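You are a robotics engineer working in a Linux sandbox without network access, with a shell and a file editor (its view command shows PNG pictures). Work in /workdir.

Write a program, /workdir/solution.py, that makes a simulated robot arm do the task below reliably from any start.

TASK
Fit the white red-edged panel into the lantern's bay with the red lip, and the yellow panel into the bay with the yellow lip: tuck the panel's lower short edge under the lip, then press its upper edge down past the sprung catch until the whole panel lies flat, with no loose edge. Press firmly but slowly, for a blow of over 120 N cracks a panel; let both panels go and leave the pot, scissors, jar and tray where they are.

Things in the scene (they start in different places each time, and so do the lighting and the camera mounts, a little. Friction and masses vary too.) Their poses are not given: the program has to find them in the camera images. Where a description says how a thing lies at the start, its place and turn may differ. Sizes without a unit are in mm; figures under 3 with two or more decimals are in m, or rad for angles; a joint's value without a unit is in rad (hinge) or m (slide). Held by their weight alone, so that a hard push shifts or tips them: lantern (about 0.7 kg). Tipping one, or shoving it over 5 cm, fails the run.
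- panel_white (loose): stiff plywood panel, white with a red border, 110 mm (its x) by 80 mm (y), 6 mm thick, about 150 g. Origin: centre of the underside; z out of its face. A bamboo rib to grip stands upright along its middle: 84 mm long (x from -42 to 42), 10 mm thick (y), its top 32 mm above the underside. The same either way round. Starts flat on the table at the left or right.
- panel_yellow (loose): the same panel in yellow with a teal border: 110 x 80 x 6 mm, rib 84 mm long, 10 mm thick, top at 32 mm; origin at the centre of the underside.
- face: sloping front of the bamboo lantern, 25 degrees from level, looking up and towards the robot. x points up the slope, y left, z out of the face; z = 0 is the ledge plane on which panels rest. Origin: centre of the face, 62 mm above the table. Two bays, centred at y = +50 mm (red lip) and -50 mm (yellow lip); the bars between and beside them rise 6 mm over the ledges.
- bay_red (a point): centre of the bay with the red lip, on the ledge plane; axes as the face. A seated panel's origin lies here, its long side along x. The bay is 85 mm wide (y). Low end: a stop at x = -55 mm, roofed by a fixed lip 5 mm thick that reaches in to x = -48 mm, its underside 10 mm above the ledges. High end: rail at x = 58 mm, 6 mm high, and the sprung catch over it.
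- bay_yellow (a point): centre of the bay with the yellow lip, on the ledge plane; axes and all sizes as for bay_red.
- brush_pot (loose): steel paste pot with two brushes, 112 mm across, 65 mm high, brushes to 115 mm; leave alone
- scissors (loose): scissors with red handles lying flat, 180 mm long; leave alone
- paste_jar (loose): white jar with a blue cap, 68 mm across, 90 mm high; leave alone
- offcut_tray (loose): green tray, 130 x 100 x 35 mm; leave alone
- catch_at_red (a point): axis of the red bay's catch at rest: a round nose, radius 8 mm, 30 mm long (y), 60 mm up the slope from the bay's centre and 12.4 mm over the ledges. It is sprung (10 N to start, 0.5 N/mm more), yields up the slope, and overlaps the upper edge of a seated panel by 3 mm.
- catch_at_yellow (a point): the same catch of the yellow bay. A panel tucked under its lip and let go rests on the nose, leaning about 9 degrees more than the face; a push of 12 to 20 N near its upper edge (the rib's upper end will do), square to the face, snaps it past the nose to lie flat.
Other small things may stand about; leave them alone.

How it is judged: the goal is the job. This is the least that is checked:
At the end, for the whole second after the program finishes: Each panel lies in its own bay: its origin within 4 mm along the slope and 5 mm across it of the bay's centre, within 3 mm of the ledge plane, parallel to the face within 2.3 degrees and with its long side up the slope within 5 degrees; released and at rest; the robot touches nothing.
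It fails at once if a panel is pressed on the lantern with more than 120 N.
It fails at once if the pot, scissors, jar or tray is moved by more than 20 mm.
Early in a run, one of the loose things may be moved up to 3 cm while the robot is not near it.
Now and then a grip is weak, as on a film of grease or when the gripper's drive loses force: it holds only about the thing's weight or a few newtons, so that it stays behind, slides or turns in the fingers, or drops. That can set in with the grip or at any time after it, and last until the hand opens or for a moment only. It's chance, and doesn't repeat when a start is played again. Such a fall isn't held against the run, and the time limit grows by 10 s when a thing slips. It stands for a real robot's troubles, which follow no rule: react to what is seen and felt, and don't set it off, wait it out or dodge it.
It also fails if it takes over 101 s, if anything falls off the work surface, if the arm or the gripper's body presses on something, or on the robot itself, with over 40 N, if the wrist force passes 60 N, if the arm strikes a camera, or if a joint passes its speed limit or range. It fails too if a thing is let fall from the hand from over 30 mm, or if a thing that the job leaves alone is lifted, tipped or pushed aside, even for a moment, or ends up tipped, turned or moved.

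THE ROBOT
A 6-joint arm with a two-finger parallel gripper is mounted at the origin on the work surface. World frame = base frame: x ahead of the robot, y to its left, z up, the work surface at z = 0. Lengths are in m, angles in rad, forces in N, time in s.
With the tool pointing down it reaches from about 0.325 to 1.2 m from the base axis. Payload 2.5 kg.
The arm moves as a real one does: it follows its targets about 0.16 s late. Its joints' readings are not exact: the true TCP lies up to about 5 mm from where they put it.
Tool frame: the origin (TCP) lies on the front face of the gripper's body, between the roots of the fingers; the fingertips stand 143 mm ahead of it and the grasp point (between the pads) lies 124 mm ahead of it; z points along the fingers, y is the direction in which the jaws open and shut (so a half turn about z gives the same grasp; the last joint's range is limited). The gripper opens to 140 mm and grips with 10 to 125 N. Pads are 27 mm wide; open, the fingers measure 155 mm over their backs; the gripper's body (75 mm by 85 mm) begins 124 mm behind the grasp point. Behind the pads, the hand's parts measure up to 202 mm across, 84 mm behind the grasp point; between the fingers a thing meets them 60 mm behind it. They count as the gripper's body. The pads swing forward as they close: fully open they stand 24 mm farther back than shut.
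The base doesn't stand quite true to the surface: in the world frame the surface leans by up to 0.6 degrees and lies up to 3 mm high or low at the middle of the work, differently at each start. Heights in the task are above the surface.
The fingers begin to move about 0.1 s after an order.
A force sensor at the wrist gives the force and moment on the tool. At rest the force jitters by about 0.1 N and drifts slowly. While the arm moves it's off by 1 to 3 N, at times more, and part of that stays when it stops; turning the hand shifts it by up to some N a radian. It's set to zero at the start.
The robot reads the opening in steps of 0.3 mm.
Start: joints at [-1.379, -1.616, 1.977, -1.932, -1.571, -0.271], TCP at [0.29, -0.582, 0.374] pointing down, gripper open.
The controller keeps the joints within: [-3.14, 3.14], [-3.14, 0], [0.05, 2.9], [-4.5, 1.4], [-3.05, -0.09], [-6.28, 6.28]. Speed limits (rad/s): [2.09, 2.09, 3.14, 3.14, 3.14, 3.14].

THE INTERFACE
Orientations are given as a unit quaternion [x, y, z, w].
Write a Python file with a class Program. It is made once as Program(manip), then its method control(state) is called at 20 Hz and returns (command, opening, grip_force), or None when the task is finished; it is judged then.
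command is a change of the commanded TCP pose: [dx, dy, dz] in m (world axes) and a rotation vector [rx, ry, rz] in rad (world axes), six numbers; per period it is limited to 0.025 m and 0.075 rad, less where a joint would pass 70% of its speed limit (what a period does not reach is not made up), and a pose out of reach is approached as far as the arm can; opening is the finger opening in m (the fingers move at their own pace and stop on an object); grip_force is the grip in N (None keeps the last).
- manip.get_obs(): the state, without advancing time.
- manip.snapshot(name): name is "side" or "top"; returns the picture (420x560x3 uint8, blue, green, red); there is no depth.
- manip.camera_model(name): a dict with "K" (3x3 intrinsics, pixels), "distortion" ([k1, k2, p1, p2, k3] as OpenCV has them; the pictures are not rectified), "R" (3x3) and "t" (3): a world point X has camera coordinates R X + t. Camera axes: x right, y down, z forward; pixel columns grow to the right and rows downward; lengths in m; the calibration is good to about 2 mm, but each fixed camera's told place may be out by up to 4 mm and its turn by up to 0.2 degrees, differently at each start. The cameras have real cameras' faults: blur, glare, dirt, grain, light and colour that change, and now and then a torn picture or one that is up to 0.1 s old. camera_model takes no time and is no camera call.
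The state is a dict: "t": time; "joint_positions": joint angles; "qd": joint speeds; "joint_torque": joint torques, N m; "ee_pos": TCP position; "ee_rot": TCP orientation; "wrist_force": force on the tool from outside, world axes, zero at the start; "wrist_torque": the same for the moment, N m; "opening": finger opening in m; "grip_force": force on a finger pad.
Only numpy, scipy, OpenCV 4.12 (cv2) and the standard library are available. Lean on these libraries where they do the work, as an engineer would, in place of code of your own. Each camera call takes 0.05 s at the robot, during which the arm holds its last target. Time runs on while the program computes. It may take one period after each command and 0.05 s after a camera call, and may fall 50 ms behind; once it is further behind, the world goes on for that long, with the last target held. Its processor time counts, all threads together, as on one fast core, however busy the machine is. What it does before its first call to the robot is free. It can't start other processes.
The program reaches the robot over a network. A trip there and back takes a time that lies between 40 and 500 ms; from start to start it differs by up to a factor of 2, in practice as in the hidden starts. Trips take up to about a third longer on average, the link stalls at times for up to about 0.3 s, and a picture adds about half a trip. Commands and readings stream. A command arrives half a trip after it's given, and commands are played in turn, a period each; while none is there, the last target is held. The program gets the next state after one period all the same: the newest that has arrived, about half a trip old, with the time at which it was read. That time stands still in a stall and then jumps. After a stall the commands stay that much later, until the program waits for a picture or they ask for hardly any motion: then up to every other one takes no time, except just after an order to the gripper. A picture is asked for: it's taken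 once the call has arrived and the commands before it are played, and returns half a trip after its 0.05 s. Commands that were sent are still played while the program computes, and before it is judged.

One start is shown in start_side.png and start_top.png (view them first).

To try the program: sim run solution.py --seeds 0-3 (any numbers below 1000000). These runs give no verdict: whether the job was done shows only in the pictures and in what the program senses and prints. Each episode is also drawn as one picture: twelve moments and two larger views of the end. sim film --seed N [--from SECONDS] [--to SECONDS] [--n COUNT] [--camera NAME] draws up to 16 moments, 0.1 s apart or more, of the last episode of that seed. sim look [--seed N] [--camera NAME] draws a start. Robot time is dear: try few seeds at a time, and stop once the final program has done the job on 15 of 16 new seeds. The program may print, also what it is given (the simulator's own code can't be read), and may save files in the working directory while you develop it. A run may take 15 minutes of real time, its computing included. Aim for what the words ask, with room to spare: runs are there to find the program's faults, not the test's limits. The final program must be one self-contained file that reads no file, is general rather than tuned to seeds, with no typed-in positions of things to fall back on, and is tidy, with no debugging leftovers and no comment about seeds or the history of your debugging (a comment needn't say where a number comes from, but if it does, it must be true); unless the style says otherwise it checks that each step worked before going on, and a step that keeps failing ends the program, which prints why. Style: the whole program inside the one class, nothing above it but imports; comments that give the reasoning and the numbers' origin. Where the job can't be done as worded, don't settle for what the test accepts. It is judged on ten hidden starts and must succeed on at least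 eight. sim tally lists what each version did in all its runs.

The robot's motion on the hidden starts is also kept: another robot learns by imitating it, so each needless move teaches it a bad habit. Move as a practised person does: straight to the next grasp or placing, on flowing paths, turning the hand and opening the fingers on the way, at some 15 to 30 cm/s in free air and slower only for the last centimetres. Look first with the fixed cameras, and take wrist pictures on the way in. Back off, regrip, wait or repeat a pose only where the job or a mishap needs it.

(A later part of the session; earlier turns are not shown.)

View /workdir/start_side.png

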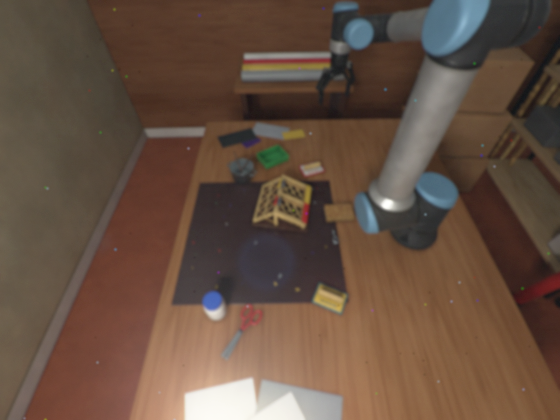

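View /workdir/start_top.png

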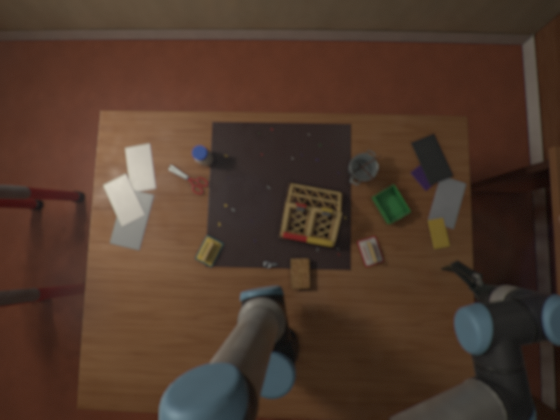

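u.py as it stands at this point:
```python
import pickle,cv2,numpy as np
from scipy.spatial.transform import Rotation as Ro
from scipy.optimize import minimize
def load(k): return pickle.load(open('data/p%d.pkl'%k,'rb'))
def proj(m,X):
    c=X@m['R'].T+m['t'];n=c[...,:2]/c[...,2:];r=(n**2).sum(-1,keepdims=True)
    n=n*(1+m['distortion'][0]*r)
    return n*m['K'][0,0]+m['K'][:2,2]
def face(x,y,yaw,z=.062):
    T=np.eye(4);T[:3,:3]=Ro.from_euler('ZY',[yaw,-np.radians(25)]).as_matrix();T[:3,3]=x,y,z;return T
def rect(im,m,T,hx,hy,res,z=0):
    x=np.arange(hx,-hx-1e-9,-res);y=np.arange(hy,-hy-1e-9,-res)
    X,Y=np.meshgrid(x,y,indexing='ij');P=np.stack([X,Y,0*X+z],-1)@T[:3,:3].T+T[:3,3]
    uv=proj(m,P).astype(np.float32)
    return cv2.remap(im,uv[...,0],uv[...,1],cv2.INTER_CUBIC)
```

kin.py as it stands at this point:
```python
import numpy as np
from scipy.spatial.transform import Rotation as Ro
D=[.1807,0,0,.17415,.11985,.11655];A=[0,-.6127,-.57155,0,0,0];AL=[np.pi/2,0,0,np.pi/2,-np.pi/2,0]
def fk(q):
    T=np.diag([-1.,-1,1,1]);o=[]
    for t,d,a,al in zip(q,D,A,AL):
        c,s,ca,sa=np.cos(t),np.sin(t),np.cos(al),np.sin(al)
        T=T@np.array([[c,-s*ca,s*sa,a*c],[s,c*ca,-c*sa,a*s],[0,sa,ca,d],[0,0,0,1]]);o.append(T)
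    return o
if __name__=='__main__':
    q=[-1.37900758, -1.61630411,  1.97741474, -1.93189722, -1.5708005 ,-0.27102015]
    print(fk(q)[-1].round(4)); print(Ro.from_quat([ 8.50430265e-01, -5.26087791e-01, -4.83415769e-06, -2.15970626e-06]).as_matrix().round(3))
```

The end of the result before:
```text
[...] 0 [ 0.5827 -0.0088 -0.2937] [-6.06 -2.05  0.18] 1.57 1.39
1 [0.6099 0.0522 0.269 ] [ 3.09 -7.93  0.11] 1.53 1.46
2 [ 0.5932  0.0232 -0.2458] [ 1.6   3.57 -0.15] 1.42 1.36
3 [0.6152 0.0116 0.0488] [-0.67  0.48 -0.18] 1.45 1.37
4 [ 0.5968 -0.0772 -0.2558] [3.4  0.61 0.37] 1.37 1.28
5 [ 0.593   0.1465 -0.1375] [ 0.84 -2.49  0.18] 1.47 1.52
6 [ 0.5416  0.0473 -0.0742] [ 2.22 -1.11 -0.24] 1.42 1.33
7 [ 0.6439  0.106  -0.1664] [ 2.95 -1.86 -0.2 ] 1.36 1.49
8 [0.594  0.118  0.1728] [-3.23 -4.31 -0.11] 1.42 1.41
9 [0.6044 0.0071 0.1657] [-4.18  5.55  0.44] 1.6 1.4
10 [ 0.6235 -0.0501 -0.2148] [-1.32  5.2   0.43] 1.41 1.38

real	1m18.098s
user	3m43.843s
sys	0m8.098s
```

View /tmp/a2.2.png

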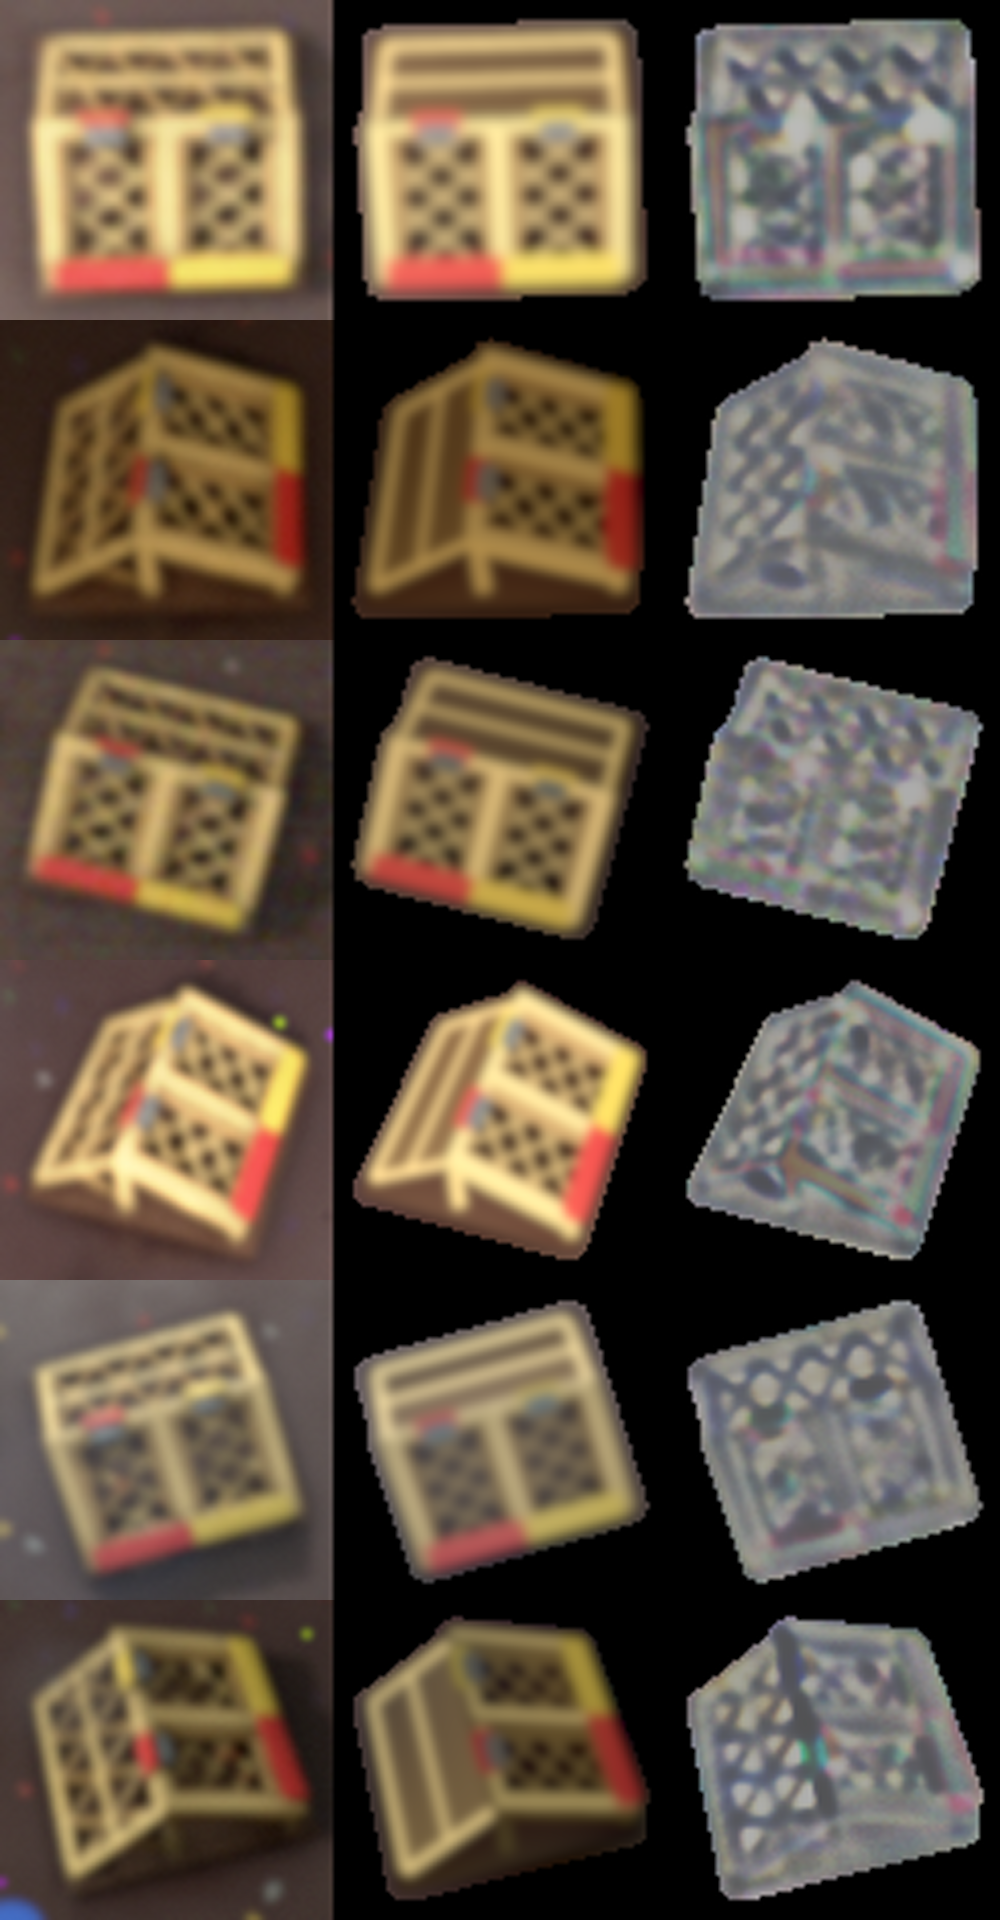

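```bash
cd /workdir; cat > head.py <<'E'
import cv2
import numpy as np
from scipy.interpolate import BPoly
from scipy.spatial.transform import Rotation


class Program:
    """Fits the two panels into the lantern."""

    DT = 0.05
    SLOPE = np.radians(25)
    FACE_HEIGHT = 0.062
    BAY_Y = {"white": 0.05, "yellow": -0.05}
E
cat > vis.py <<'E'

    # ------------------------------------------------------------------ poses

    @staticmethod
    def pose(x=0.0, y=0.0, z=0.0, yaw=0.0, rise=0.0, roll=0.0):
        """A 4x4 pose; `rise` lifts the +x end."""
        T = np.eye(4)
        T[:3, :3] = Rotation.from_euler("ZYX", [yaw, -rise, roll]).as_matrix()
        T[:3, 3] = x, y, z
        return T

    @staticmethod
    def parts_of(T):
        """The inverse of pose(): x, y, z, yaw, rise, roll."""
        return np.r_[T[:3, 3], Rotation.from_matrix(T[:3, :3]).as_euler("ZYX") * (1, -1, 1)]

    def face_pose(self, x, y, yaw):
        return self.pose(x, y, self.FACE_HEIGHT, yaw, self.SLOPE)

    # ----------------------------------------------------------------- models
    # A model is a list of patches (four corners in mm, paint, rod diameter),
    # drawn in order. Patches that share a paint share one colour, which is
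    # solved for in each picture, so the fit doesn't depend on the lighting.

    @staticmethod
    def box(x, y, z, top, ends=None, sides=None):
        (a, b), (c, d), (e, f) = x, sorted(y), z
        patches = [([(a, c, f), (b, c, f), (b, d, f), (a, d, f)], top, 0)]
        if ends:
            patches += [([(b, c, e), (b, d, e), (b, d, f), (b, c, f)], ends, 0),
                        ([(a, d, e), (a, c, e), (a, c, f), (a, d, f)], ends, 0)]
        if sides:
            patches += [([(b, d, e), (a, d, e), (a, d, f), (b, d, f)], sides, 0),
                        ([(a, c, e), (b, c, e), (b, c, f), (a, c, f)], sides, 0)]
        return patches

    @staticmethod
    def rod(a, b, diameter, paint):
        return [([a, b, b, a], paint, diameter)]

    def pack(self, patches):
        corners, paints, diameters = zip(*patches)
        ids = [self.paints.setdefault(p, len(self.paints)) for p in paints]
        return np.array(corners, float) / 1000, np.array(ids), np.array(diameters) / 1000

    def lantern_models(self):
        """The lantern's body, and its lips (which cover a panel), in the face's frame.

        Bays, lips and noses are as the task gives them; the other sizes were
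        measured by fitting this model to camera pictures.
        """
        box, rod = self.box, self.rod
        # Base board, back slope and posts, in level axes under the face's centre.
        level = box((-66, 158), (-113, 113), (0, 5), "board")
        level += [([(62, -101, 83), (148, -101, 17), (148, 101, 17), (62, 101, 83)], "back", 0)]
        level += rod((106, -101, 49), (106, 101, 49), 5, "back rod")
        level += rod((148, -101, 17), (148, 101, 17), 7, "back rod")
        for s in (-1, 1):
            level += rod((62, s * 101, 83), (148, s * 101, 17), 7, "back rod")
            level += rod((56, s * 102, 10), (56, s * 102, 80), 12, "post")
            level += rod((-58, s * 102, 10), (-58, s * 102, 30), 12, "post")
        face = self.face_pose(0, 0, 0)
        body = [((np.array(c) - 1000 * face[:3, 3]) @ face[:3, :3], p, d) for c, p, d in level]

        body += box((-60, 65), (-100, 100), (-8.5, -8.5), "inside")
        for y in (-50, 50):
            for x in (-36.5, 0, 36.5):
                for s in (-29.5, 29.5):
                    body += rod((x - s, y - 36, -8.5), (x + s, y + 36, -8.5), 5, "lattice")
        body += box((54, 60), (-93, 93), (-10, 0), "ledge", "ledge")
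        for y in ((-93, -84), (-16, 16), (84, 93)):
            body += box((-58, 58), y, (-10, 0), "ledge", None, "ledge")
        body += box((58, 69), (-107.5, 107.5), (0, 6), "bar", "bar end")
        for y in ((-107.5, -92.5), (-7.5, 7.5), (92.5, 107.5)):
            body += box((-70.5, 69), y, (0, 6), "bar", None, "bar side")
        body += box((-70.5, 69), (-107.5, 107.5), (-8, 0), None, None, "bar side")[1:]
        lips = []
        for s, paint in ((-1, "yellow lip"), (1, "red lip")):
            body += box((61, 75), (s * 31, s * 69), (6, 19), paint, paint, paint)
            body += box((53, 67), (s * 35, s * 65), (8, 18), "nose", "nose", "nose")
            body += box((-71.5, -55), (s * 0.5, s * 99), (0, 10), paint, paint, paint)
            lips += box((-71.5, -48), (s * 0.5, s * 99), (10, 15), paint, paint, paint)
        return self.pack(body), self.pack(lips)

    def panel_model(self, name):
        """A panel; the border's width and the two printed lines were measured in pictures."""
        box = self.box
        patches = box((-55, 55), (-40, 40), (0, 6), name + " border", name + " edge", name + " edge")
        patches += box((-49, 49), (-34, 34), (6, 6), name)
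        for s in (-1, 1):
            # The rib's shadow falls on one side or the other.
            patches += box((-42, 42), (0, s * 18), (6, 6), f"{name} shade {s}")
            patches += self.rod((-32, s * 22, 6), (32, s * 22, 6), 3, f"{name} line {s}")
        patches += box((-42, 42), (-5, 5), (6, 32), name + " rib", name + " rib side", name + " rib side")
        return self.pack(patches)

    def hand_model(self, opening):
        """A rough outline of the gripper and wrist in the tool's frame."""
        half = 500 * opening
        patches = []
        for s in (-1, 1):
            for x in (-9, 0, 9):
                patches += self.rod((x, s * (half + 4), 143), (x, s * (half + 4), 75), 9, "hand")
            for x in (-8, 8):
                patches += self.rod((x, s * (half + 10), 80), (x, s * (half + 48), 55), 16, "hand")
                patches += self.rod((x, s * (half + 48), 62), (x, s * 50, -15), 18, "hand")
                patches += self.rod((x, s * (half + 12), 80), (x, s * 15, -5), 20, "hand")
        patches += self.rod((0, 0, 8), (0, 0, -110), 86, "hand")
        patches += self.rod((0, 0, -100), (0, 0, -270), 100, "hand")
        return self.pack(patches)

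    # ---------------------------------------------------------------- drawing

    @staticmethod
    def project(P, points):
        h = points @ P[:, :3].T + P[:, 3]
        return h[..., :2] / h[..., 2:], h[..., 2]

    def draw(self, view, scene, window):
        """For each pixel of the window, the share that each paint has in it after blur."""
        x, y, w, h = window
        n, fine = len(self.paints), 6
        labels = np.zeros((h * fine, w * fine), np.uint8)
        for T, (corners, paints, diameters) in scene:
            uv, depth = self.project(view["P"] @ T, corners)
            uv = (uv - (x, y) + 0.5) * fine - 0.5
            # A rod is a ribbon turned towards the camera.
            along = uv[:, 1] - uv[:, 0]
            half = diameters * view["f"] * fine / (2 * depth[:, 0] * (np.hypot(*along.T) + 1e-9))
            uv += (along[:, ::-1] * (1, -1) * half[:, None])[:, None] * [[-1], [-1], [1], [1]]
            a, b = uv[:, 2] - uv[:, 0], uv[:, 3] - uv[:, 1]
            facing = a[:, 0] * b[:, 1] < a[:, 1] * b[:, 0]
            for quad, paint in zip(np.round(uv[facing] * 16).astype(np.int32), paints[facing]):
                cv2.fillConvexPoly(labels, quad, int(paint), cv2.LINE_8, 4)
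        cell = ((np.arange(h * fine) // fine * w)[:, None] + np.arange(w * fine) // fine) * n
        share = np.bincount((cell + labels).ravel(), minlength=h * w * n).reshape(h, w, n)
        return cv2.GaussianBlur(share.astype(np.float32) / fine ** 2, (0, 0), self.BLUR)

    def window_round(self, view, T, model, margin):
        uv = self.project(view["P"] @ T, model[0])[0].reshape(-1, 2)
        size = np.array(view["image"].shape[1::-1])
        low = np.clip(uv.min(0).astype(int) - margin, 0, size - 8)
        high = np.clip(uv.max(0).astype(int) + margin + 2, low + 8, size)
        return (*low, *(high - low))

    # ---------------------------------------------------------------- fitting

    def compare(self, view, scene, focus, reach):
        """Sets up the comparison of a picture with drawings like `scene`, round the part `focus`.

        Returns a function from a scene to its weighted colour errors, and a report
        on `scene` itself. Pixels count where `focus` has a share of over `reach`.
        """
        x, y, w, h = window = self.window_round(view, *focus, 5)
        used = self.draw(view, [focus], window)[..., 0] < 1 - reach
        share = self.draw(view, scene, window)
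        used &= share[..., self.paints["hand"]] < 0.3
        if used.sum() < 60:
            return (lambda _: np.zeros(0)), None
        present = np.flatnonzero(share[used].sum(0) > 0.3)
        rows, cols = np.nonzero(used)
        u, v = (cols - cols.mean()) / 30, (rows - rows.mean()) / 30
        # Glare and uneven light: a smooth term for the things, another for the ground.
        smooth = np.c_[u, v, u * u, u * v, v * v]
        ground = share[used][:, :1]
        smooth = np.c_[smooth * ground, smooth * (1 - ground)]
        # Blur mixes light, not pixel values, so colours are solved for in linear light.
        raw = view["image"][y:y + h, x:x + w][used].T
        light, clipped = raw ** 2.2, raw > 0.97
        per_light = 1 / (2.2 * np.maximum(raw, 0.15 * raw.max()) ** 1.2)

        def solve(share, weight):
            A = np.c_[share[used][:, present], smooth]
            B = A * weight[:, :, None]
            Bt = B.transpose(0, 2, 1)
            colours = np.linalg.solve(Bt @ B + 1e-3 * np.eye(A.shape[1]),
                                      Bt @ (light * weight)[:, :, None])[..., 0]
            return colours @ A.T - light, colours

        # Shadows, dirt and hot pixels are outliers; a clipped pixel is only a lower bound.
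        weight = per_light
        for _ in range(3):
            error, colours = solve(share, weight)
            error *= per_light
            loose = np.where(clipped & (error > 0), 0.05, 1)
            noise = 1.5 * np.median(np.abs(error[~clipped])) + 0.002 if (~clipped).any() else 1
            weight = per_light * loose / np.hypot(1, error * loose / (2.5 * noise))
        report = {"misfit": np.sqrt(np.mean((error * loose) ** 2) / (raw.var(1).mean() + 1e-6)),
                  "colours": dict(zip(present, colours.T)), "pixels": used.sum()}
        weight = weight / noise
        return (lambda s: (solve(self.draw(view, s, window), weight)[0] * weight).ravel()), report

    def fit(self, views, build, start, step, spread, reach, rounds):
        """Gauss-Newton fit of the numbers that `build` turns into (scene, focus).

        `spread` is how far each number is expected to lie from `start`. The drawing is
        rasterised, so slopes are taken over whole `step`s, about a third of a pixel.
        Returns the numbers, their standard errors, and each view's report.
        """
        step = np.array(step)
        # Neighbouring pixels' errors go together: about 30 values make one independent one.
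        pull = np.sqrt(30) * step / spread
        x = np.zeros(len(step))
        for turn in range(rounds):
            scene, focus = build(start + x * step)
            checks, reports = zip(*(self.compare(v, scene, focus, reach) for v in views))

            def errors(x):
                scene = build(start + x * step)[0]
                return np.concatenate([check(scene) for check in checks] + [pull * x])

            now, side = errors(x), (-1) ** turn
            J = np.array([side * (errors(x + side * d) - now) for d in np.eye(len(x))]).T
            change = np.linalg.lstsq(J, -now, rcond=None)[0]
            x += np.clip(1.2 * change, -5, 5)
            if np.abs(change).max() < 0.25:
                break
        doubt = step * np.sqrt(30 * np.diag(np.linalg.inv(J.T @ J)))
        return start + x * step, doubt, reports

    def search(self, view, plane, area, parts, yaws, count):
        """The best few (score, x, y, yaw) for a thing on `plane` within `area`, by correlation.

        `parts` is the thing's scene when it stands at the plane's origin.
        """
        cell = 0.004

        def flatten(image, T, x0, x1, y0, y1, origin=(0, 0)):
            grid = np.array([[cell, 0, x0], [0, cell, y0], [0, 0, 0], [0, 0, 1]])
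            H = np.array([[1, 0, -origin[0]], [0, 1, -origin[1]], [0, 0, 1]]) @ view["P"] @ T @ grid
            size = round((x1 - x0) / cell) + 1, round((y1 - y0) / cell) + 1
            return cv2.warpPerspective(image, H, size, flags=cv2.INTER_LINEAR | cv2.WARP_INVERSE_MAP,
                                       borderMode=cv2.BORDER_REPLICATE)

        def detail(image):
            # Without slow changes of light, and with colour counting more than brightness.
            image = image - cv2.GaussianBlur(image, (0, 0), 4)
            return image - 0.5 * image.mean(2, keepdims=True)

        r = cell * round(np.linalg.norm(parts[0][1][0][..., :2], axis=2).max() / cell + 2)
        x0, x1, y0, y1 = area
        picture = detail(flatten(view["image"], plane, x0 - r, x1 + r, y0 - r, y1 + r))
        # Evening out the contrast keeps glare or shade from hiding a part.
        power = cv2.GaussianBlur((picture ** 2).sum(2), (0, 0), 6)
        picture /= np.sqrt(power + 0.3 * np.median(power))[..., None]
        palette = np.array([self.COLOURS.get(p, self.COLOURS.get(p.split()[0], self.BAMBOO))
                            for p in self.paints], np.float32) ** 2.2
        centre = plane @ self.pose((x0 + x1) / 2, (y0 + y1) / 2)
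        scores = []
        for yaw in yaws:
            scene = [(centre @ self.pose(yaw=yaw) @ T, model) for T, model in parts]
            window = self.window_round(view, *scene[0], 8)
            drawn = (self.draw(view, scene, window) @ palette) ** (1 / 2.2)
            template = detail(flatten(drawn, centre, -r, r, -r, r, window[:2]))
            scores.append(cv2.matchTemplate(picture, template, cv2.TM_CCORR) / (template ** 2).sum() ** 0.5)
        best, turn = np.max(scores, 0), np.argmax(scores, 0)
        rows, cols = np.nonzero(best == cv2.dilate(best, np.ones((11, 11))))
        return sorted(((best[i, j], x0 + j * cell, y0 + i * cell, yaws[turn[i, j]])
                       for i, j in zip(rows, cols)), reverse=True)[:count]

    def picture(self, camera):
        model = self.cameras[camera]
        image = cv2.undistort(self.manip.snapshot(camera), model["K"], model["distortion"])
        return {"camera": camera, "image": image.astype(np.float32) / 255, "f": model["K"][0, 0],
                "P": model["K"] @ np.c_[model["R"], model["t"]] @ self.camera_fix[camera]}

    BLUR = 1.4
    BAMBOO = (0.45, 0.70, 0.82)
    COLOURS = {"ground": (0.30, 0.34, 0.43), "hand": (0.1, 0.1, 0.1), "board": (0.2, 0.25, 0.35),
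               "back": (0.30, 0.45, 0.55), "back rod": BAMBOO, "inside": (0.1, 0.12, 0.17),
               "nose": (0.5, 0.5, 0.5), "red lip": (0.28, 0.28, 0.82), "yellow lip": (0.3, 0.75, 0.85),
               "white": (0.82, 0.85, 0.88), "white border": (0.2, 0.2, 0.75), "white edge": (0.2, 0.2, 0.7),
               "white rib": BAMBOO, "white rib side": BAMBOO,
               "yellow": (0.3, 0.75, 0.85), "yellow border": (0.35, 0.35, 0.1), "yellow edge": (0.3, 0.3, 0.1),
               "yellow rib": BAMBOO, "yellow rib side": BAMBOO}

    def __init__(self, manip):
        self.manip = manip
        cv2.setNumThreads(1)
        self.paints = {"ground": 0, "hand": 1}
        self.body, self.lips = self.lantern_models()
        self.panels = {name: self.panel_model(name) for name in self.BAY_Y}
        self.cameras = {c: manip.camera_model(c) for c in ("top", "side")}
        self.camera_fix = {c: np.eye(4) for c in self.cameras}
E
cat > t1.py <<'E'
from u import *
import time
exec(open('head.py').read()+open('vis.py').read())
class M:
    def __init__(s,d):s.d=d
    def camera_model(s,c):return s.d[c+'_m']
    def snapshot(s,c):return s.d[c][0]
np.set_printoptions(precision=3,suppress=True,linewidth=200)
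for k in range(13):
    p=Program(M(load(k)));V=[p.picture(c) for c in('top','side')];print('seed',k)
    for v in V:
        t=time.process_time();T=p.pose(rise=p.SLOPE)
        c=p.search(v,p.pose(z=.062),(.4,.8,-.26,.26),[(T,p.body),(T,p.lips)],np.radians(np.arange(-32,33,8)),2);t1=time.process_time()
        def b(x):
            T=p.face_pose(*x);return [(T,p.body),(T,p.lips)],(T,p.body)
        x,dd,r=p.fit([v],b,np.array(c[0][1:]),[.0013,.0013,.013],1,.03,10)
        print(' L',np.array(c).ravel(),x,dd*1e3,round(r[0]['misfit'],2),round(t1-t,2),round(time.process_time()-t1,2))
        for n in p.panels:
            t=time.process_time();cs=[]
            for ar in((.25,.8,-.6,0),(.25,.8,0,.6)):
                cs+=p.search(v,p.pose(z=.006),ar,[(p.pose(z=-.006),p.panels[n])],np.radians(np.arange(0,180,15)),3)
            cs=sorted(cs,reverse=True)[:3];t1=time.process_time()
            def b(x):
                T=p.pose(x[0],x[1],0,x[2]);return [(T,p.panels[n])],(T,p.panels[n])
            x,dd,r=p.fit([v],b,np.array(cs[0][1:]),[.0013,.0013,.025],1,.15,8);r=r[0]
            print('   ',n[0],np.array(cs).ravel()[[0,4,8,1,2,3]],x,round(r['misfit'],2),r['colours'][p.paints[n]],r['colours'][p.paints[n+' border']],round(t1-t,2),round(time.process_time()-t1,2))
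E
export OMP_NUM_THREADS=1 OPENBLAS_NUM_THREADS=1; python3 t1.py
```

```text
seed 0
 L [54.961  0.584 -0.008 -0.279 23.108  0.62  -0.02  -0.279] [ 0.582 -0.009 -0.292] [0.234 0.282 2.958] 0.3 0.54 0.13
    w [29.255 14.098 13.645  0.422 -0.176  0.   ] [ 0.424 -0.177  0.02 ] 0.11 [0.807 0.924 0.812] [0.069 0.171 0.844] 0.4 0.02
    y [27.311 14.177 13.404  0.474  0.288  1.833] [0.472 0.291 1.779] 0.15 [0.27  0.846 0.989] [0.348 0.437 0.504] 0.39 0.03
 L [56.358  0.576 -0.012 -0.279 19.669  0.604  0.08  -0.279] [ 0.576 -0.011 -0.291] [0.146 0.201 1.788] 0.2 0.22 0.09
    w [31.194 15.733 13.299  0.418 -0.176  0.   ] [ 0.418 -0.177  0.034] 0.06 [1.181 1.457 1.2  ] [-0.103 -0.027  1.274] 0.43 0.06
    y [26.755 12.933 12.453  0.466  0.284  1.833] [0.466 0.286 1.783] 0.14 [0.306 1.218 1.528] [0.403 0.524 0.576] 0.46 0.04
seed 1
 L [54.691  0.608  0.052  0.279 23.424  0.584  0.144  0.279] [0.61  0.052 0.27 ] [0.144 0.169 1.666] 0.26 0.18 0.06
    w [33.06  14.641 14.283  0.45  -0.22   0.262] [ 0.45  -0.22   0.328] 0.08 [0.71  0.769 0.703] [-0.109 -0.121  0.381] 0.4 0.04
    y [23.931 18.937 14.988  0.438  0.388  0.785] [0.436 0.387 0.715] 0.16 [0.115 0.528 0.679] [ 0.141  0.043 -0.107] 0.45 0.05
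 L [52.789  0.612  0.044  0.279 19.913  0.588  0.132  0.279] [0.613 0.045 0.269] [0.159 0.243 1.819] 0.28 0.23 0.07
    w [30.537 15.894 12.931  0.45  -0.228  0.262] [ 0.452 -0.227  0.332] 0.08 [0.519 0.59  0.601] [-0.117 -0.157  0.198] 0.42 0.02
    y [21.375 17.194 14.662  0.438  0.38   0.785] [0.439 0.38  0.715] 0.23 [0.047 0.33  0.443] [ 0.05  -0.037 -0.144] 0.41 0.04
seed 2
 L [55.863  0.592  0.024 -0.279 24.361  0.632  0.016 -0.279] [ 0.593  0.023 -0.245] [0.159 0.2   1.994] 0.25 0.2 0.11
    w [22.221 16.217 13.012  0.442 -0.312  2.618] [ 0.442 -0.311  2.691] 0.16 [0.245 0.321 0.356] [-0.003 -0.001  0.236] 0.44 0.07
    y [20.405 18.938 14.876  0.454  0.404  2.356] [0.456 0.403 2.393] 0.17 [0.062 0.477 0.652] [ 0.163  0.079 -0.121] 0.45 0.03
 L [56.536  0.596  0.028 -0.279 22.059  0.612  0.12  -0.14 ] [ 0.595  0.027 -0.25 ] [0.142 0.203 1.722] 0.17 0.22 0.06
    w [28.743 15.8   15.266  0.446 -0.3    2.618] [ 0.447 -0.301  2.709] 0.11 [0.89  0.937 0.962] [-0.217 -0.186  0.793] 0.47 0.08
    y [22.224 15.972 14.454  0.458  0.404  2.356] [0.457 0.404 2.417] 0.19 [0.196 1.05  1.338] [0.304 0.33  0.333] 0.45 0.04
seed 3
 L [54.883  0.616  0.012  0.    24.69   0.612  0.112  0.   ] [0.615 0.012 0.049] [0.166 0.174 2.103] 0.3 0.2 0.11
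    w [29.137 17.624 14.946  0.47  -0.372  1.047] [ 0.471 -0.372  1.085] 0.14 [0.88  1.002 0.881] [-0.129 -0.097  0.514] 0.48 0.02
    y [27.995 20.96  14.358  0.442  0.228  1.833] [0.44  0.225 1.901] 0.19 [0.191 0.847 1.155] [0.346 0.414 0.247] 0.47 0.04
 L [56.265  0.612  0.012  0.    22.204  0.604  0.108  0.14 ] [0.614 0.012 0.044] [0.159 0.258 1.862] 0.23 0.23 0.12
    w [29.799 18.438 13.234  0.47  -0.368  1.047] [ 0.47  -0.37   1.071] 0.09 [0.208 0.315 0.357] [-0.044 -0.061  0.169] 0.56 0.02
    y [28.743 17.244 14.036  0.442  0.228  1.833] [0.442 0.23  1.915] 0.12 [0.035 0.334 0.539] [ 0.049  0.03  -0.054] 0.45 0.03
seed 4
 L [56.719  0.596 -0.076 -0.279 24.817  0.572 -0.172 -0.279] [ 0.597 -0.077 -0.257] [0.156 0.153 2.006] 0.26 0.2 0.06
    w [26.465 16.188 13.915  0.55  -0.3    0.785] [ 0.551 -0.297  0.835] 0.17 [0.421 0.521 0.616] [0.205 0.289 0.655] 0.46 0.08
    y [29.762 20.218 15.31   0.422  0.224  1.047] [0.422 0.225 1.08 ] 0.18 [0.096 0.677 0.938] [ 0.157 -0.021 -0.064] 0.34 0.02
 L [56.656  0.6   -0.076 -0.279 21.077  0.624  0.016 -0.279] [ 0.6   -0.076 -0.25 ] [0.188 0.279 2.248] 0.2 0.19 0.05
    w [19.346 15.81  13.538  0.55  -0.3    0.785] [ 0.567 -0.293  0.884] 0.36 [0.022 0.103 0.198] [0.09  0.211 0.284] 0.39 0.07
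    y [29.763 16.366 14.885  0.422  0.224  1.047] [0.423 0.224 1.077] 0.13 [0.015 0.191 0.351] [ 0.024  0.001 -0.045] 0.42 0.02
seed 5
 L [55.413  0.592  0.144 -0.14  23.831  0.632  0.14  -0.14 ] [ 0.593  0.146 -0.137] [0.171 0.262 2.252] 0.28 0.24 0.05
    w [29.664 17.901 13.93   0.374  0.368  1.047] [0.373 0.367 1.054] 0.16 [1.215 1.161 0.864] [0.194 0.228 0.701] 0.38 0.03
    y [23.686 21.384 16.038  0.386 -0.328  2.88 ] [ 0.385 -0.33   2.813] 0.13 [0.143 0.532 0.66 ] [ 0.182  0.058 -0.087] 0.49 0.04
 L [43.28   0.592  0.144 -0.14  16.617  0.6    0.236  0.   ] [ 0.594  0.144 -0.136] [0.235 0.347 2.781] 0.37 0.19 0.06
    w [17.206 16.992 15.388  0.302 -0.104  0.   ] [ 0.299 -0.112  0.107] 0.23 [0.318 0.74  1.178] [0.401 0.949 0.986] 0.41 0.06
    y [20.687 14.327 11.307  0.39  -0.324  2.88 ] [ 0.39  -0.324  2.88 ] 0.14 [0.236 1.181 1.579] [0.462 0.641 0.572] 0.43 0.01
seed 6
 L [49.822  0.544  0.048 -0.14  24.883  0.544  0.144  0.   ] [ 0.542  0.047 -0.074] [0.198 0.238 2.64 ] 0.24 0.23 0.12
    w [23.064 14.153 13.971  0.466  0.42   1.571] [0.465 0.421 1.686] 0.2 [0.936 1.034 0.886] [-0.233 -0.161  0.481] 0.48 0.05
    y [25.205 15.608 15.024  0.546 -0.408  2.094] [ 0.547 -0.408  2.014] 0.13 [0.084 0.431 0.667] [ 0.104  0.013 -0.093] 0.49 0.04
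 L [48.804  0.544  0.044 -0.14  21.336  0.548  0.144  0.   ] [ 0.544  0.047 -0.077] [0.173 0.251 2.165] 0.23 0.21 0.12
    w [22.044 14.937 12.669  0.47   0.424  1.571] [0.469 0.422 1.676] 0.31 [0.894 1.01  0.912] [-0.105 -0.054  0.593] 0.44 0.05
    y [23.863 14.829 14.359  0.55  -0.412  2.094] [ 0.547 -0.409  2.008] 0.23 [0.029 0.354 0.516] [ 0.066  0.013 -0.032] 0.44 0.04
seed 7
 L [56.239  0.644  0.104 -0.14  24.362  0.66   0.204 -0.14 ] [ 0.644  0.106 -0.165] [0.197 0.266 2.524] 0.26 0.18 0.08
    w [23.971 18.22  14.462  0.374 -0.332  0.262] [ 0.372 -0.333  0.292] 0.15 [0.531 0.674 0.688] [0.01  0.054 0.599] 0.43 0.03
    y [27.631 22.515 14.34   0.482  0.24   1.309] [0.482 0.24  1.205] 0.17 [0.19  0.999 1.359] [0.183 0.243 0.09 ] 0.45 0.05
 L [44.398  0.648  0.104 -0.14  14.507  0.632  0.004 -0.14 ] [ 0.647  0.104 -0.17 ] [0.167 0.238 1.96 ] 0.28 0.24 0.12
    w [29.298 20.383 16.275  0.374 -0.328  0.262] [ 0.374 -0.329  0.27 ] 0.09 [1.368 1.606 0.984] [-0.036  0.181  1.321] 0.44 0.02
    y [22.571 14.638 14.347  0.482  0.236  1.309] [0.485 0.239 1.195] 0.19 [0.416 1.262 1.47 ] [0.547 1.179 1.153] 0.4 0.05
seed 8
 L [54.888  0.592  0.12   0.14  24.491  0.572  0.212  0.279] [0.594 0.118 0.173] [0.179 0.249 2.219] 0.3 0.16 0.09
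    w [25.18  18.045 14.638  0.442  0.344  2.094] [0.441 0.346 2.213] 0.19 [0.253 0.3   0.293] [-0.083 -0.093  0.107] 0.41 0.05
    y [22.983 22.141 14.457  0.302 -0.092  0.   ] [ 0.301 -0.091  0.025] 0.2 [0.038 0.106 0.197] [0.022 0.072 0.127] 0.43 0.03
 L [52.966  0.592  0.112  0.14  18.48   0.608  0.016  0.14 ] [0.591 0.114 0.169] [0.153 0.242 1.873] 0.29 0.19 0.1
    w [21.101 18.935 15.552  0.438  0.344  2.356] [0.438 0.342 2.238] 0.16 [1.66  1.615 0.875] [0.516 0.893 1.198] 0.4 0.05
    y [27.337 16.479 14.742  0.374 -0.36   2.356] [ 0.375 -0.36   2.421] 0.13 [0.23  1.188 1.564] [ 0.232  0.016 -0.263] 0.39 0.04
seed 9
 L [51.189  0.604  0.008  0.14  22.133  0.588  0.104  0.14 ] [0.604 0.007 0.166] [0.242 0.261 3.043] 0.34 0.2 0.06
    w [26.168 17.933 16.34   0.37   0.224  1.309] [0.371 0.222 1.206] 0.12 [1.488 1.515 0.733] [0.566 0.994 1.722] 0.41 0.05
    y [21.833 16.394 13.695  0.498 -0.392  0.785] [ 0.5   -0.389  0.913] 0.21 [0.27  1.059 1.368] [0.35  0.489 0.444] 0.34 0.05
 L [54.723  0.6    0.012  0.14  20.985  0.616 -0.088  0.14 ] [0.6   0.013 0.171] [0.189 0.333 2.162] 0.31 0.17 0.06
    w [28.333 16.325 13.023  0.366  0.224  1.309] [0.367 0.226 1.203] 0.09 [1.521 1.611 0.907] [0.13  0.15  1.299] 0.37 0.04
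    y [25.217 15.861 14.936  0.498 -0.384  0.785] [ 0.498 -0.382  0.912] 0.12 [0.183 0.954 1.261] [0.297 0.138 0.07 ] 0.37 0.02
seed 10
 L [51.763  0.624 -0.048 -0.279 24.119  0.648  0.044 -0.279] [ 0.624 -0.05  -0.216] [0.161 0.164 2.069] 0.25 0.2 0.12
    w [25.931 17.643 14.854  0.33  -0.356  1.833] [ 0.33  -0.358  1.715] 0.13 [0.94  0.993 0.916] [-0.038  0.015  0.672] 0.44 0.04
    y [22.04  19.19  16.658  0.394  0.312  2.094] [0.394 0.315 1.994] 0.22 [0.268 0.938 1.196] [0.374 0.486 0.367] 0.4 0.07
 L [52.203  0.624 -0.048 -0.14  22.298  0.636  0.048 -0.14 ] [ 0.622 -0.044 -0.206] [0.178 0.264 2.036] 0.21 0.2 0.09
    w [26.728 17.564 13.686  0.33  -0.356  1.833] [ 0.33  -0.355  1.735] 0.15 [0.243 0.283 0.281] [-0.039 -0.081  0.069] 0.42 0.02
    y [27.957 17.163 16.215  0.39   0.316  2.094] [0.392 0.317 2.022] 0.17 [0.072 0.371 0.504] [ 0.08   0.056 -0.016] 0.42 0.03
seed 11
 L [44.672  0.568  0.096 -0.279 19.849  0.604  0.088 -0.279] [ 0.568  0.098 -0.285] [0.288 0.441 3.645] 0.26 0.21 0.09
    w [25.528 16.633 16.376  0.374  0.24   0.524] [0.371 0.238 0.547] 0.18 [1.158 1.205 0.957] [0.694 0.871 1.105] 0.42 0.03
    y [28.632 14.062 13.754  0.382 -0.196  1.571] [ 0.38  -0.194  1.477] 0.09 [0.39  1.106 1.381] [0.428 0.713 0.708] 0.44 0.05
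 L [57.603  0.576  0.096 -0.279 20.137  0.548  0.    -0.279] [ 0.575  0.098 -0.283] [0.208 0.275 2.461] 0.29 0.2 0.08
    w [29.377 15.93  15.897  0.378  0.24   0.524] [0.379 0.241 0.532] 0.11 [1.29  1.435 1.003] [0.243 0.401 1.519] 0.46 0.03
    y [30.331 16.108 14.247  0.39  -0.196  1.571] [ 0.389 -0.195  1.478] 0.06 [0.166 0.963 1.369] [0.242 0.134 0.075] 0.4 0.03
seed 12
 L [49.641  0.504  0.08  -0.14  22.844  0.512  0.128 -0.14 ] [ 0.503  0.081 -0.195] [0.206 0.343 2.493] 0.34 0.25 0.11
    w [22.877 17.018 15.001  0.518 -0.392  2.356] [ 0.517 -0.389  2.216] 0.14 [0.803 0.922 0.857] [-0.012  0.135  0.725] 0.41 0.04
    y [23.746 18.986 16.517  0.51   0.34   0.785] [0.511 0.341 0.658] 0.13 [0.214 1.05  1.362] [0.285 0.528 0.559] 0.35 0.04
 L [48.241  0.504  0.076 -0.14  19.115  0.528  0.172 -0.279] [ 0.503  0.078 -0.188] [0.245 0.368 2.685] 0.33 0.2 0.1
    w [26.896 16.711 12.892  0.522 -0.396  2.356] [ 0.52  -0.394  2.199] 0.1 [0.56  0.689 0.6  ] [-0.146 -0.251  0.234] 0.42 0.05
    y [25.301 16.329 15.461  0.506  0.34   0.785] [0.508 0.341 0.662] 0.19 [0.102 0.582 0.692] [ 0.131  0.007 -0.14 ] 0.43 0.07
```

```bash
cd /workdir; cat > k2.py <<'E'
from kin import *
from scipy.optimize import least_squares
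for x,y,yaw in((.49,0,0),(.49,-.05,.3),(.49,.05,-.3),(.49,.15,.3),(.49,-.15,-.3),(.55,0,0),(.6,0,0)):
  for tilt in(41,33,25):
    R=Ro.from_euler('ZY',[yaw,-np.radians(tilt)]).as_matrix()@np.diag([1,-1,-1.]);g=np.array([x+.008,y,.12]);p=g-R[:,2]*.224
    R=R@Ro.from_euler('z',90,degrees=True).as_matrix()
    def f(q):
        T=fk(q)[-1];return np.r_[T[:3,3]-p,T[:3,2]-R[:,2]]
    q=least_squares(f,[-.4,-1.6,2.5,-2.5,-1.57,0]).x;o=fk(q)
    w=o[4][:3,3];w1=o[3][:3,3];e=o[1][:3,3]-o[0][:3,3];e/=np.linalg.norm(e);v=w1-o[0][:3,3];v-=o[0][:3,2]*(v@o[0][:3,2])
    print(x,y,yaw,tilt,q.round(2),'wrist',w.round(2),'w1-shoulder',np.linalg.norm(v).round(3),'w1-upperarm',np.linalg.norm(np.cross(v,e)).round(3))
E
python3 k2.py
```

```text
0.49 0 0 41 [-0.69 -2.04  2.86 -2.98 -1.14  0.  ] wrist [0.27 0.   0.38] w1-shoulder 0.172 w1-upperarm 0.159
0.49 0 0 33 [-0.59 -2.03  2.76 -2.79 -1.26  0.  ] wrist [ 0.31 -0.    0.41] w1-shoulder 0.228 w1-upperarm 0.213
0.49 0 0 25 [-0.51 -1.99  2.66 -2.63 -1.36  0.  ] wrist [ 0.35 -0.    0.43] w1-shoulder 0.283 w1-upperarm 0.263
0.49 -0.05 0.3 41 [-0.99 -2.09  2.78 -2.5  -0.89  0.  ] wrist [ 0.28 -0.12  0.38] w1-shoulder 0.217 w1-upperarm 0.202
0.49 -0.05 0.3 33 [-0.86 -2.04  2.7  -2.49 -1.05  0.  ] wrist [ 0.32 -0.1   0.41] w1-shoulder 0.261 w1-upperarm 0.243
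0.49 -0.05 0.3 25 [-0.74 -1.99  2.62 -2.44 -1.2   0.  ] wrist [ 0.36 -0.09  0.43] w1-shoulder 0.306 w1-upperarm 0.283
0.49 0.05 -0.3 41 [-0.22 -1.83  2.81 -3.26 -1.63  0.  ] wrist [0.28 0.12 0.38] w1-shoulder 0.201 w1-upperarm 0.187
0.49 0.05 -0.3 33 [-0.23 -1.9   2.73 -2.97 -1.61  0.  ] wrist [0.32 0.1  0.41] w1-shoulder 0.247 w1-upperarm 0.23
0.49 0.05 -0.3 25 [-0.24 -1.92  2.64 -2.73 -1.6   0.  ] wrist [0.36 0.09 0.43] w1-shoulder 0.296 w1-upperarm 0.274
0.49 0.15 0.3 41 [-0.34 -1.93  2.83 -3.07 -1.17  0.  ] wrist [0.28 0.08 0.38] w1-shoulder 0.191 w1-upperarm 0.178
0.49 0.15 0.3 33 [-0.26 -1.95  2.73 -2.86 -1.28  0.  ] wrist [0.32 0.1  0.41] w1-shoulder 0.246 w1-upperarm 0.229
0.49 0.15 0.3 25 [-0.19 -1.92  2.63 -2.67 -1.37  0.  ] wrist [0.36 0.11 0.43] w1-shoulder 0.301 w1-upperarm 0.279
0.49 -0.15 -0.3 41 [-0.91 -1.93  2.83 -3.09 -1.18  0.  ] wrist [ 0.28 -0.08  0.38] w1-shoulder 0.191 w1-upperarm 0.178
0.49 -0.15 -0.3 33 [-0.84 -1.94  2.73 -2.87 -1.29  0.  ] wrist [ 0.32 -0.1   0.41] w1-shoulder 0.246 w1-upperarm 0.229
0.49 -0.15 -0.3 25 [-0.77 -1.92  2.63 -2.68 -1.38  0.  ] wrist [ 0.36 -0.11  0.43] w1-shoulder 0.301 w1-upperarm 0.278
0.55 0 0 41 [-0.55 -1.78  2.76 -3.19 -1.22  0.  ] wrist [0.33 0.   0.38] w1-shoulder 0.227 w1-upperarm 0.212
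0.55 0 0 33 [-0.49 -1.82  2.67 -2.94 -1.31  0.  ] wrist [0.37 0.   0.41] w1-shoulder 0.279 w1-upperarm 0.26
0.55 0 0 25 [-0.43 -1.82  2.58 -2.73 -1.39  0.  ] wrist [0.41 0.   0.43] w1-shoulder 0.333 w1-upperarm 0.306
0.6 0 0 41 [-0.47 -1.65  2.67 -3.25 -1.27  0.  ] wrist [ 0.38 -0.    0.38] w1-shoulder 0.277 w1-upperarm 0.257
0.6 0 0 33 [-0.42 -1.7   2.59 -2.99 -1.34  0.  ] wrist [0.42 0.   0.41] w1-shoulder 0.326 w1-upperarm 0.3
0.6 0 0 25 [-0.38 -1.7   2.5  -2.77 -1.41  0.  ] wrist [ 0.46 -0.    0.43] w1-shoulder 0.378 w1-upperarm 0.344
```

```bash
cd /workdir; cat > ctl0.py <<'E'
        self.steps = self.job()
        self.opening, self.grip = 0.14, 60.0
        self.target = None

    def control(self, state):
        self.state = state
        return next(self.steps, None)

    def tool(self):
        T = np.eye(4)
        T[:3, :3] = Rotation.from_quat(self.state["ee_rot"]).as_matrix()
        T[:3, 3] = self.state["ee_pos"]
        return T

    def send(self, T):
        turn = Rotation.from_matrix(T[:3, :3] @ self.target[:3, :3].T).as_rotvec()
        command = np.r_[T[:3, 3] - self.target[:3, 3], turn]
        self.target = T
        yield command, self.opening, self.grip

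    def hold(self, seconds):
        for _ in range(round(seconds / self.DT)):
            yield from self.send(self.target)

    def curve(self, start, goal, via=(), turning=(0.0, 1.0)):
        u = np.linspace(0, 1, 120)
        points = np.array([start[:3, 3], *via, goal[:3, 3]])
        share = np.clip((u - turning[0]) / (turning[1] - turning[0]), 0, 1)
        turn = Rotation.from_matrix(goal[:3, :3] @ start[:3, :3].T).as_rotvec()
        poses = np.tile(np.eye(4), (len(u), 1, 1))
        poses[:, :3, 3] = BPoly(points[:, None], [0, 1])(u)
        poses[:, :3, :3] = Rotation.from_rotvec(np.outer(share ** 2 * (3 - 2 * share), turn)).as_matrix() @ start[:3, :3]
        return poses

    def follow(self, poses, speed=0.28, brake=0.4):
        turns = Rotation.from_matrix(poses[:, :3, :3])
        lengths = np.maximum(np.linalg.norm(np.diff(poses[:, :3, 3], axis=0), axis=1),
                             0.24 * (turns[1:] * turns[:-1].inv()).magnitude())
        s = np.r_[0, np.cumsum(lengths + 1e-9)]
        place, turn = interp1d(s, poses[:, :3, 3], axis=0), Slerp(s, turns)
        done = v = 0.0
        while done < s[-1]:
            v = min(speed, v + 0.7 * self.DT, np.sqrt(2 * brake * (s[-1] - done)))
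            done = min(s[-1], done + v * self.DT)
            T = np.eye(4)
            T[:3, :3], T[:3, 3] = turn(done).as_matrix(), place(done)
            yield from self.send(T)

    def views(self): return [self.picture(c) for c in ('top','side')]
    def job(self):
        self.target=self.tool();inv=np.linalg.inv;P=self.pose
        V=self.views();T=P(rise=self.SLOPE)
        c=self.search(V[0],P(z=.062),(.4,.8,-.26,.26),[(T,self.body),(T,self.lips)],np.radians(np.arange(-32,33,8)),2)
        def b(x):
            T=self.face_pose(*x);return [(T,self.body),(T,self.lips)],(T,self.body)
        xs=[self.fit([v],b,np.array(c[0][1:]),[.0013,.0013,.013],1,.03,10)[0] for v in V]
        L=self.face_pose(*np.mean(xs,0))
        for v,x in zip(V,xs):
            self.camera_fix[v['camera']]=F=self.face_pose(*x)@inv(L);v['P']=v['P']@F
        pan={}
        for n in self.panels:
            cs=self.search(V[0],P(z=.006),(.3,.6,-.5,.5),[(P(z=-.006),self.panels[n])],np.radians(np.arange(0,180,15)),3)
            def b(x):
                T=P(x[0],x[1],0,x[2]);return [(T,self.panels[n])],(T,self.panels[n])
            x=self.fit(V,b,np.array(cs[0][1:]),[.0013,.0013,.025],1,.15,8)[0];pan[n]=P(x[0],x[1],0,x[2])
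        self.note('L',L);self.note('pan',pan)
        for n in sorted(pan,key=lambda n:pan[n][1,3]):
            A=pan[n]
            if A[:3,0]@L[:3,0]<0:A=A@P(yaw=np.pi)
            G=P(.012,0,.016+.142,roll=np.pi)
            if (A@G)[:3,0]@self.target[:3,0]<0:G=G@P(yaw=np.pi)
            self.opening=.04;g=A@G;pre=P(z=.05)@g
            self.note('ph','go')
            yield from self.follow(self.curve(self.target,pre,[self.target[:3,3]+(-.02,0,.05),pre[:3,3]+(0,0,.08)],(.1,.9)))
            yield from self.hold(.2);self.note('pre',self.views())
            self.note('ph','down')
            yield from self.follow(self.curve(self.target,g),.08,.15)
            self.opening=0
            yield from self.hold(1)
            B=L@P(y=self.BAY_Y[n])
            at=lambda x,z,a:B@P(x,0,z,rise=np.radians(a))@P(.055)@G
            H=at(-.028,.02,15);self.note('ph','carry')
            yield from self.follow(self.curve(g,H,[g[:3,3]+(0,0,.08),g[:3,3]+(0,0,.16),H[:3,3]+(0,0,.08)],(.15,.9)))
            yield from self.hold(.3);V=self.views();self.note('hover',(n,V,self.target,G,B));self.note('ph','look')
            hand=self.hand_model(.01);H0=H@inv(G)
            def b(x):
                T=H0@P(*x);return [(L,self.body),(L,self.lips),(T,self.panels[n]),(H0@P(*x[:3])@G,hand)],(T,self.panels[n])
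            x,d,r=self.fit(V,b,np.zeros(6),[.0013]*3+[.025]*3,np.array([.006,.006,.006,.01,.03,.01]),.03,10)
            print(n,x.round(4),d.round(4),[q and q['misfit'] for q in r]);G=inv(P(*x[:3]))@G
            yield from self.follow(self.curve(self.target,at(-.038,.007,15)),.05,.15)
            self.note('ph','land');yield from self.hold(.5);f0=self.state['wrist_force'].copy();z=.007;zs=[]
            edge=lambda:(inv(B)@self.tool()@inv(G)@P(-.055))[:3,3]
            F=lambda:(self.state['wrist_force']-f0)@B[:3,:3]
            while z>-.008 and F()[2]<3:
                z-=.0003;yield from self.send(at(-.038,z,15))
            z0=edge()[2];print('land',z,z0,F());yield from self.hold(.5)
            z=z0+.001;yield from self.follow(self.curve(self.target,at(-.038,z,15)),.05,.15);yield from self.hold(.4)
            self.note('ph','slide');x=-.038;f0=self.state['wrist_force'].copy()
            while x>-.060 and F()[0]<2.5:
                x-=.0004;yield from self.send(at(x,z,13+2*max(0,(x+.05)/.012)))
            x0=edge()[0];print('stop',x,x0,F());yield from self.hold(.5);x=x0
            self.note('ph','press');a=13
            while a>-2 and F()[2]<30:
                a-=.2;yield from self.send(at(x,z,a))
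            print('press',a,F());yield from self.hold(.5);self.note('ph','open')
            self.opening=.04;yield from self.hold(.8)
            yield from self.follow(self.curve(self.target,self.target@P(z=-.06)))
            yield from self.hold(.2);self.note('after',(n,self.views(),self.target))
        
E
cat > dev_tail.py <<'E'

import pickle,os,time
_P=Program
class Program(_P):
    def __init__(s,m):
        s.log=[];s.notes=[];s.fn='/workdir/logs/%d.pkl'%time.time_ns();_P.__init__(s,m)
    def note(s,k,v): s.notes.append((len(s.log),k,v))
    def control(s,st):
        r=None
        try:
            r=_P.control(s,st);s.log.append((st,s.target))
        finally:
            if r is None: pickle.dump((s.log,s.notes),open(s.fn,'wb'));print(s.fn)
        return r
E
mkdir -p logs; sed -i 's/import BPoly/import BPoly, interp1d/; s/import Rotation$/import Rotation, Slerp/' head.py; cat head.py vis.py ctl0.py dev_tail.py > dev.py; sim run dev.py --seeds 3
```

```text
seed 3: ran (46.62 s, 1.61 s of it while the program computed)
  peaks (forces smoothed over 0.04 s; joint_speed as a share of its limit): {'wrist_N': 23.33, 'joint_speed': 0.51}
  printed:
    white [-0.0012 -0.0017  0.0078  0.0103 -0.0293  0.0036] [0.0007 0.0007 0.0012 0.0089 0.0207 0.0095] [np.float64(0.33802855366392426), np.float64(0.5124059161602554)]
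    land -0.008299999999999997 -0.005811725176832153 [ 0.0749469  -0.05335998  0.50335835]
    stop -0.060399999999999864 -0.057428907904172044 [-0.23496963 -0.23339827 -0.17128642]
    press -2.1999999999999873 [-0.60108604  0.06868461  0.03613923]
    yellow [-0.0013 -0.0007 -0.0046  0.007   0.0041 -0.0048] [0.0005 0.0004 0.0007 0.0061 0.0128 0.0082] [np.float64(0.2534269443997092), np.float64(0.15579591767241796)]
    land -0.001999999999999998 0.00015909539630655153 [ 0.17115006 -0.06752377  3.26931184]
    stop -0.05799999999999988 -0.05486970391222744 [ 2.59415789 -0.02790268  0.58510554]
    press -2.1999999999999873 [ 1.7299864  0.8969617 15.3020997]
    /workdir/logs/1799215786308157633.pkl
seed 3 drawn, picture: /workdir/pics/film_14_3.png
1 run
```

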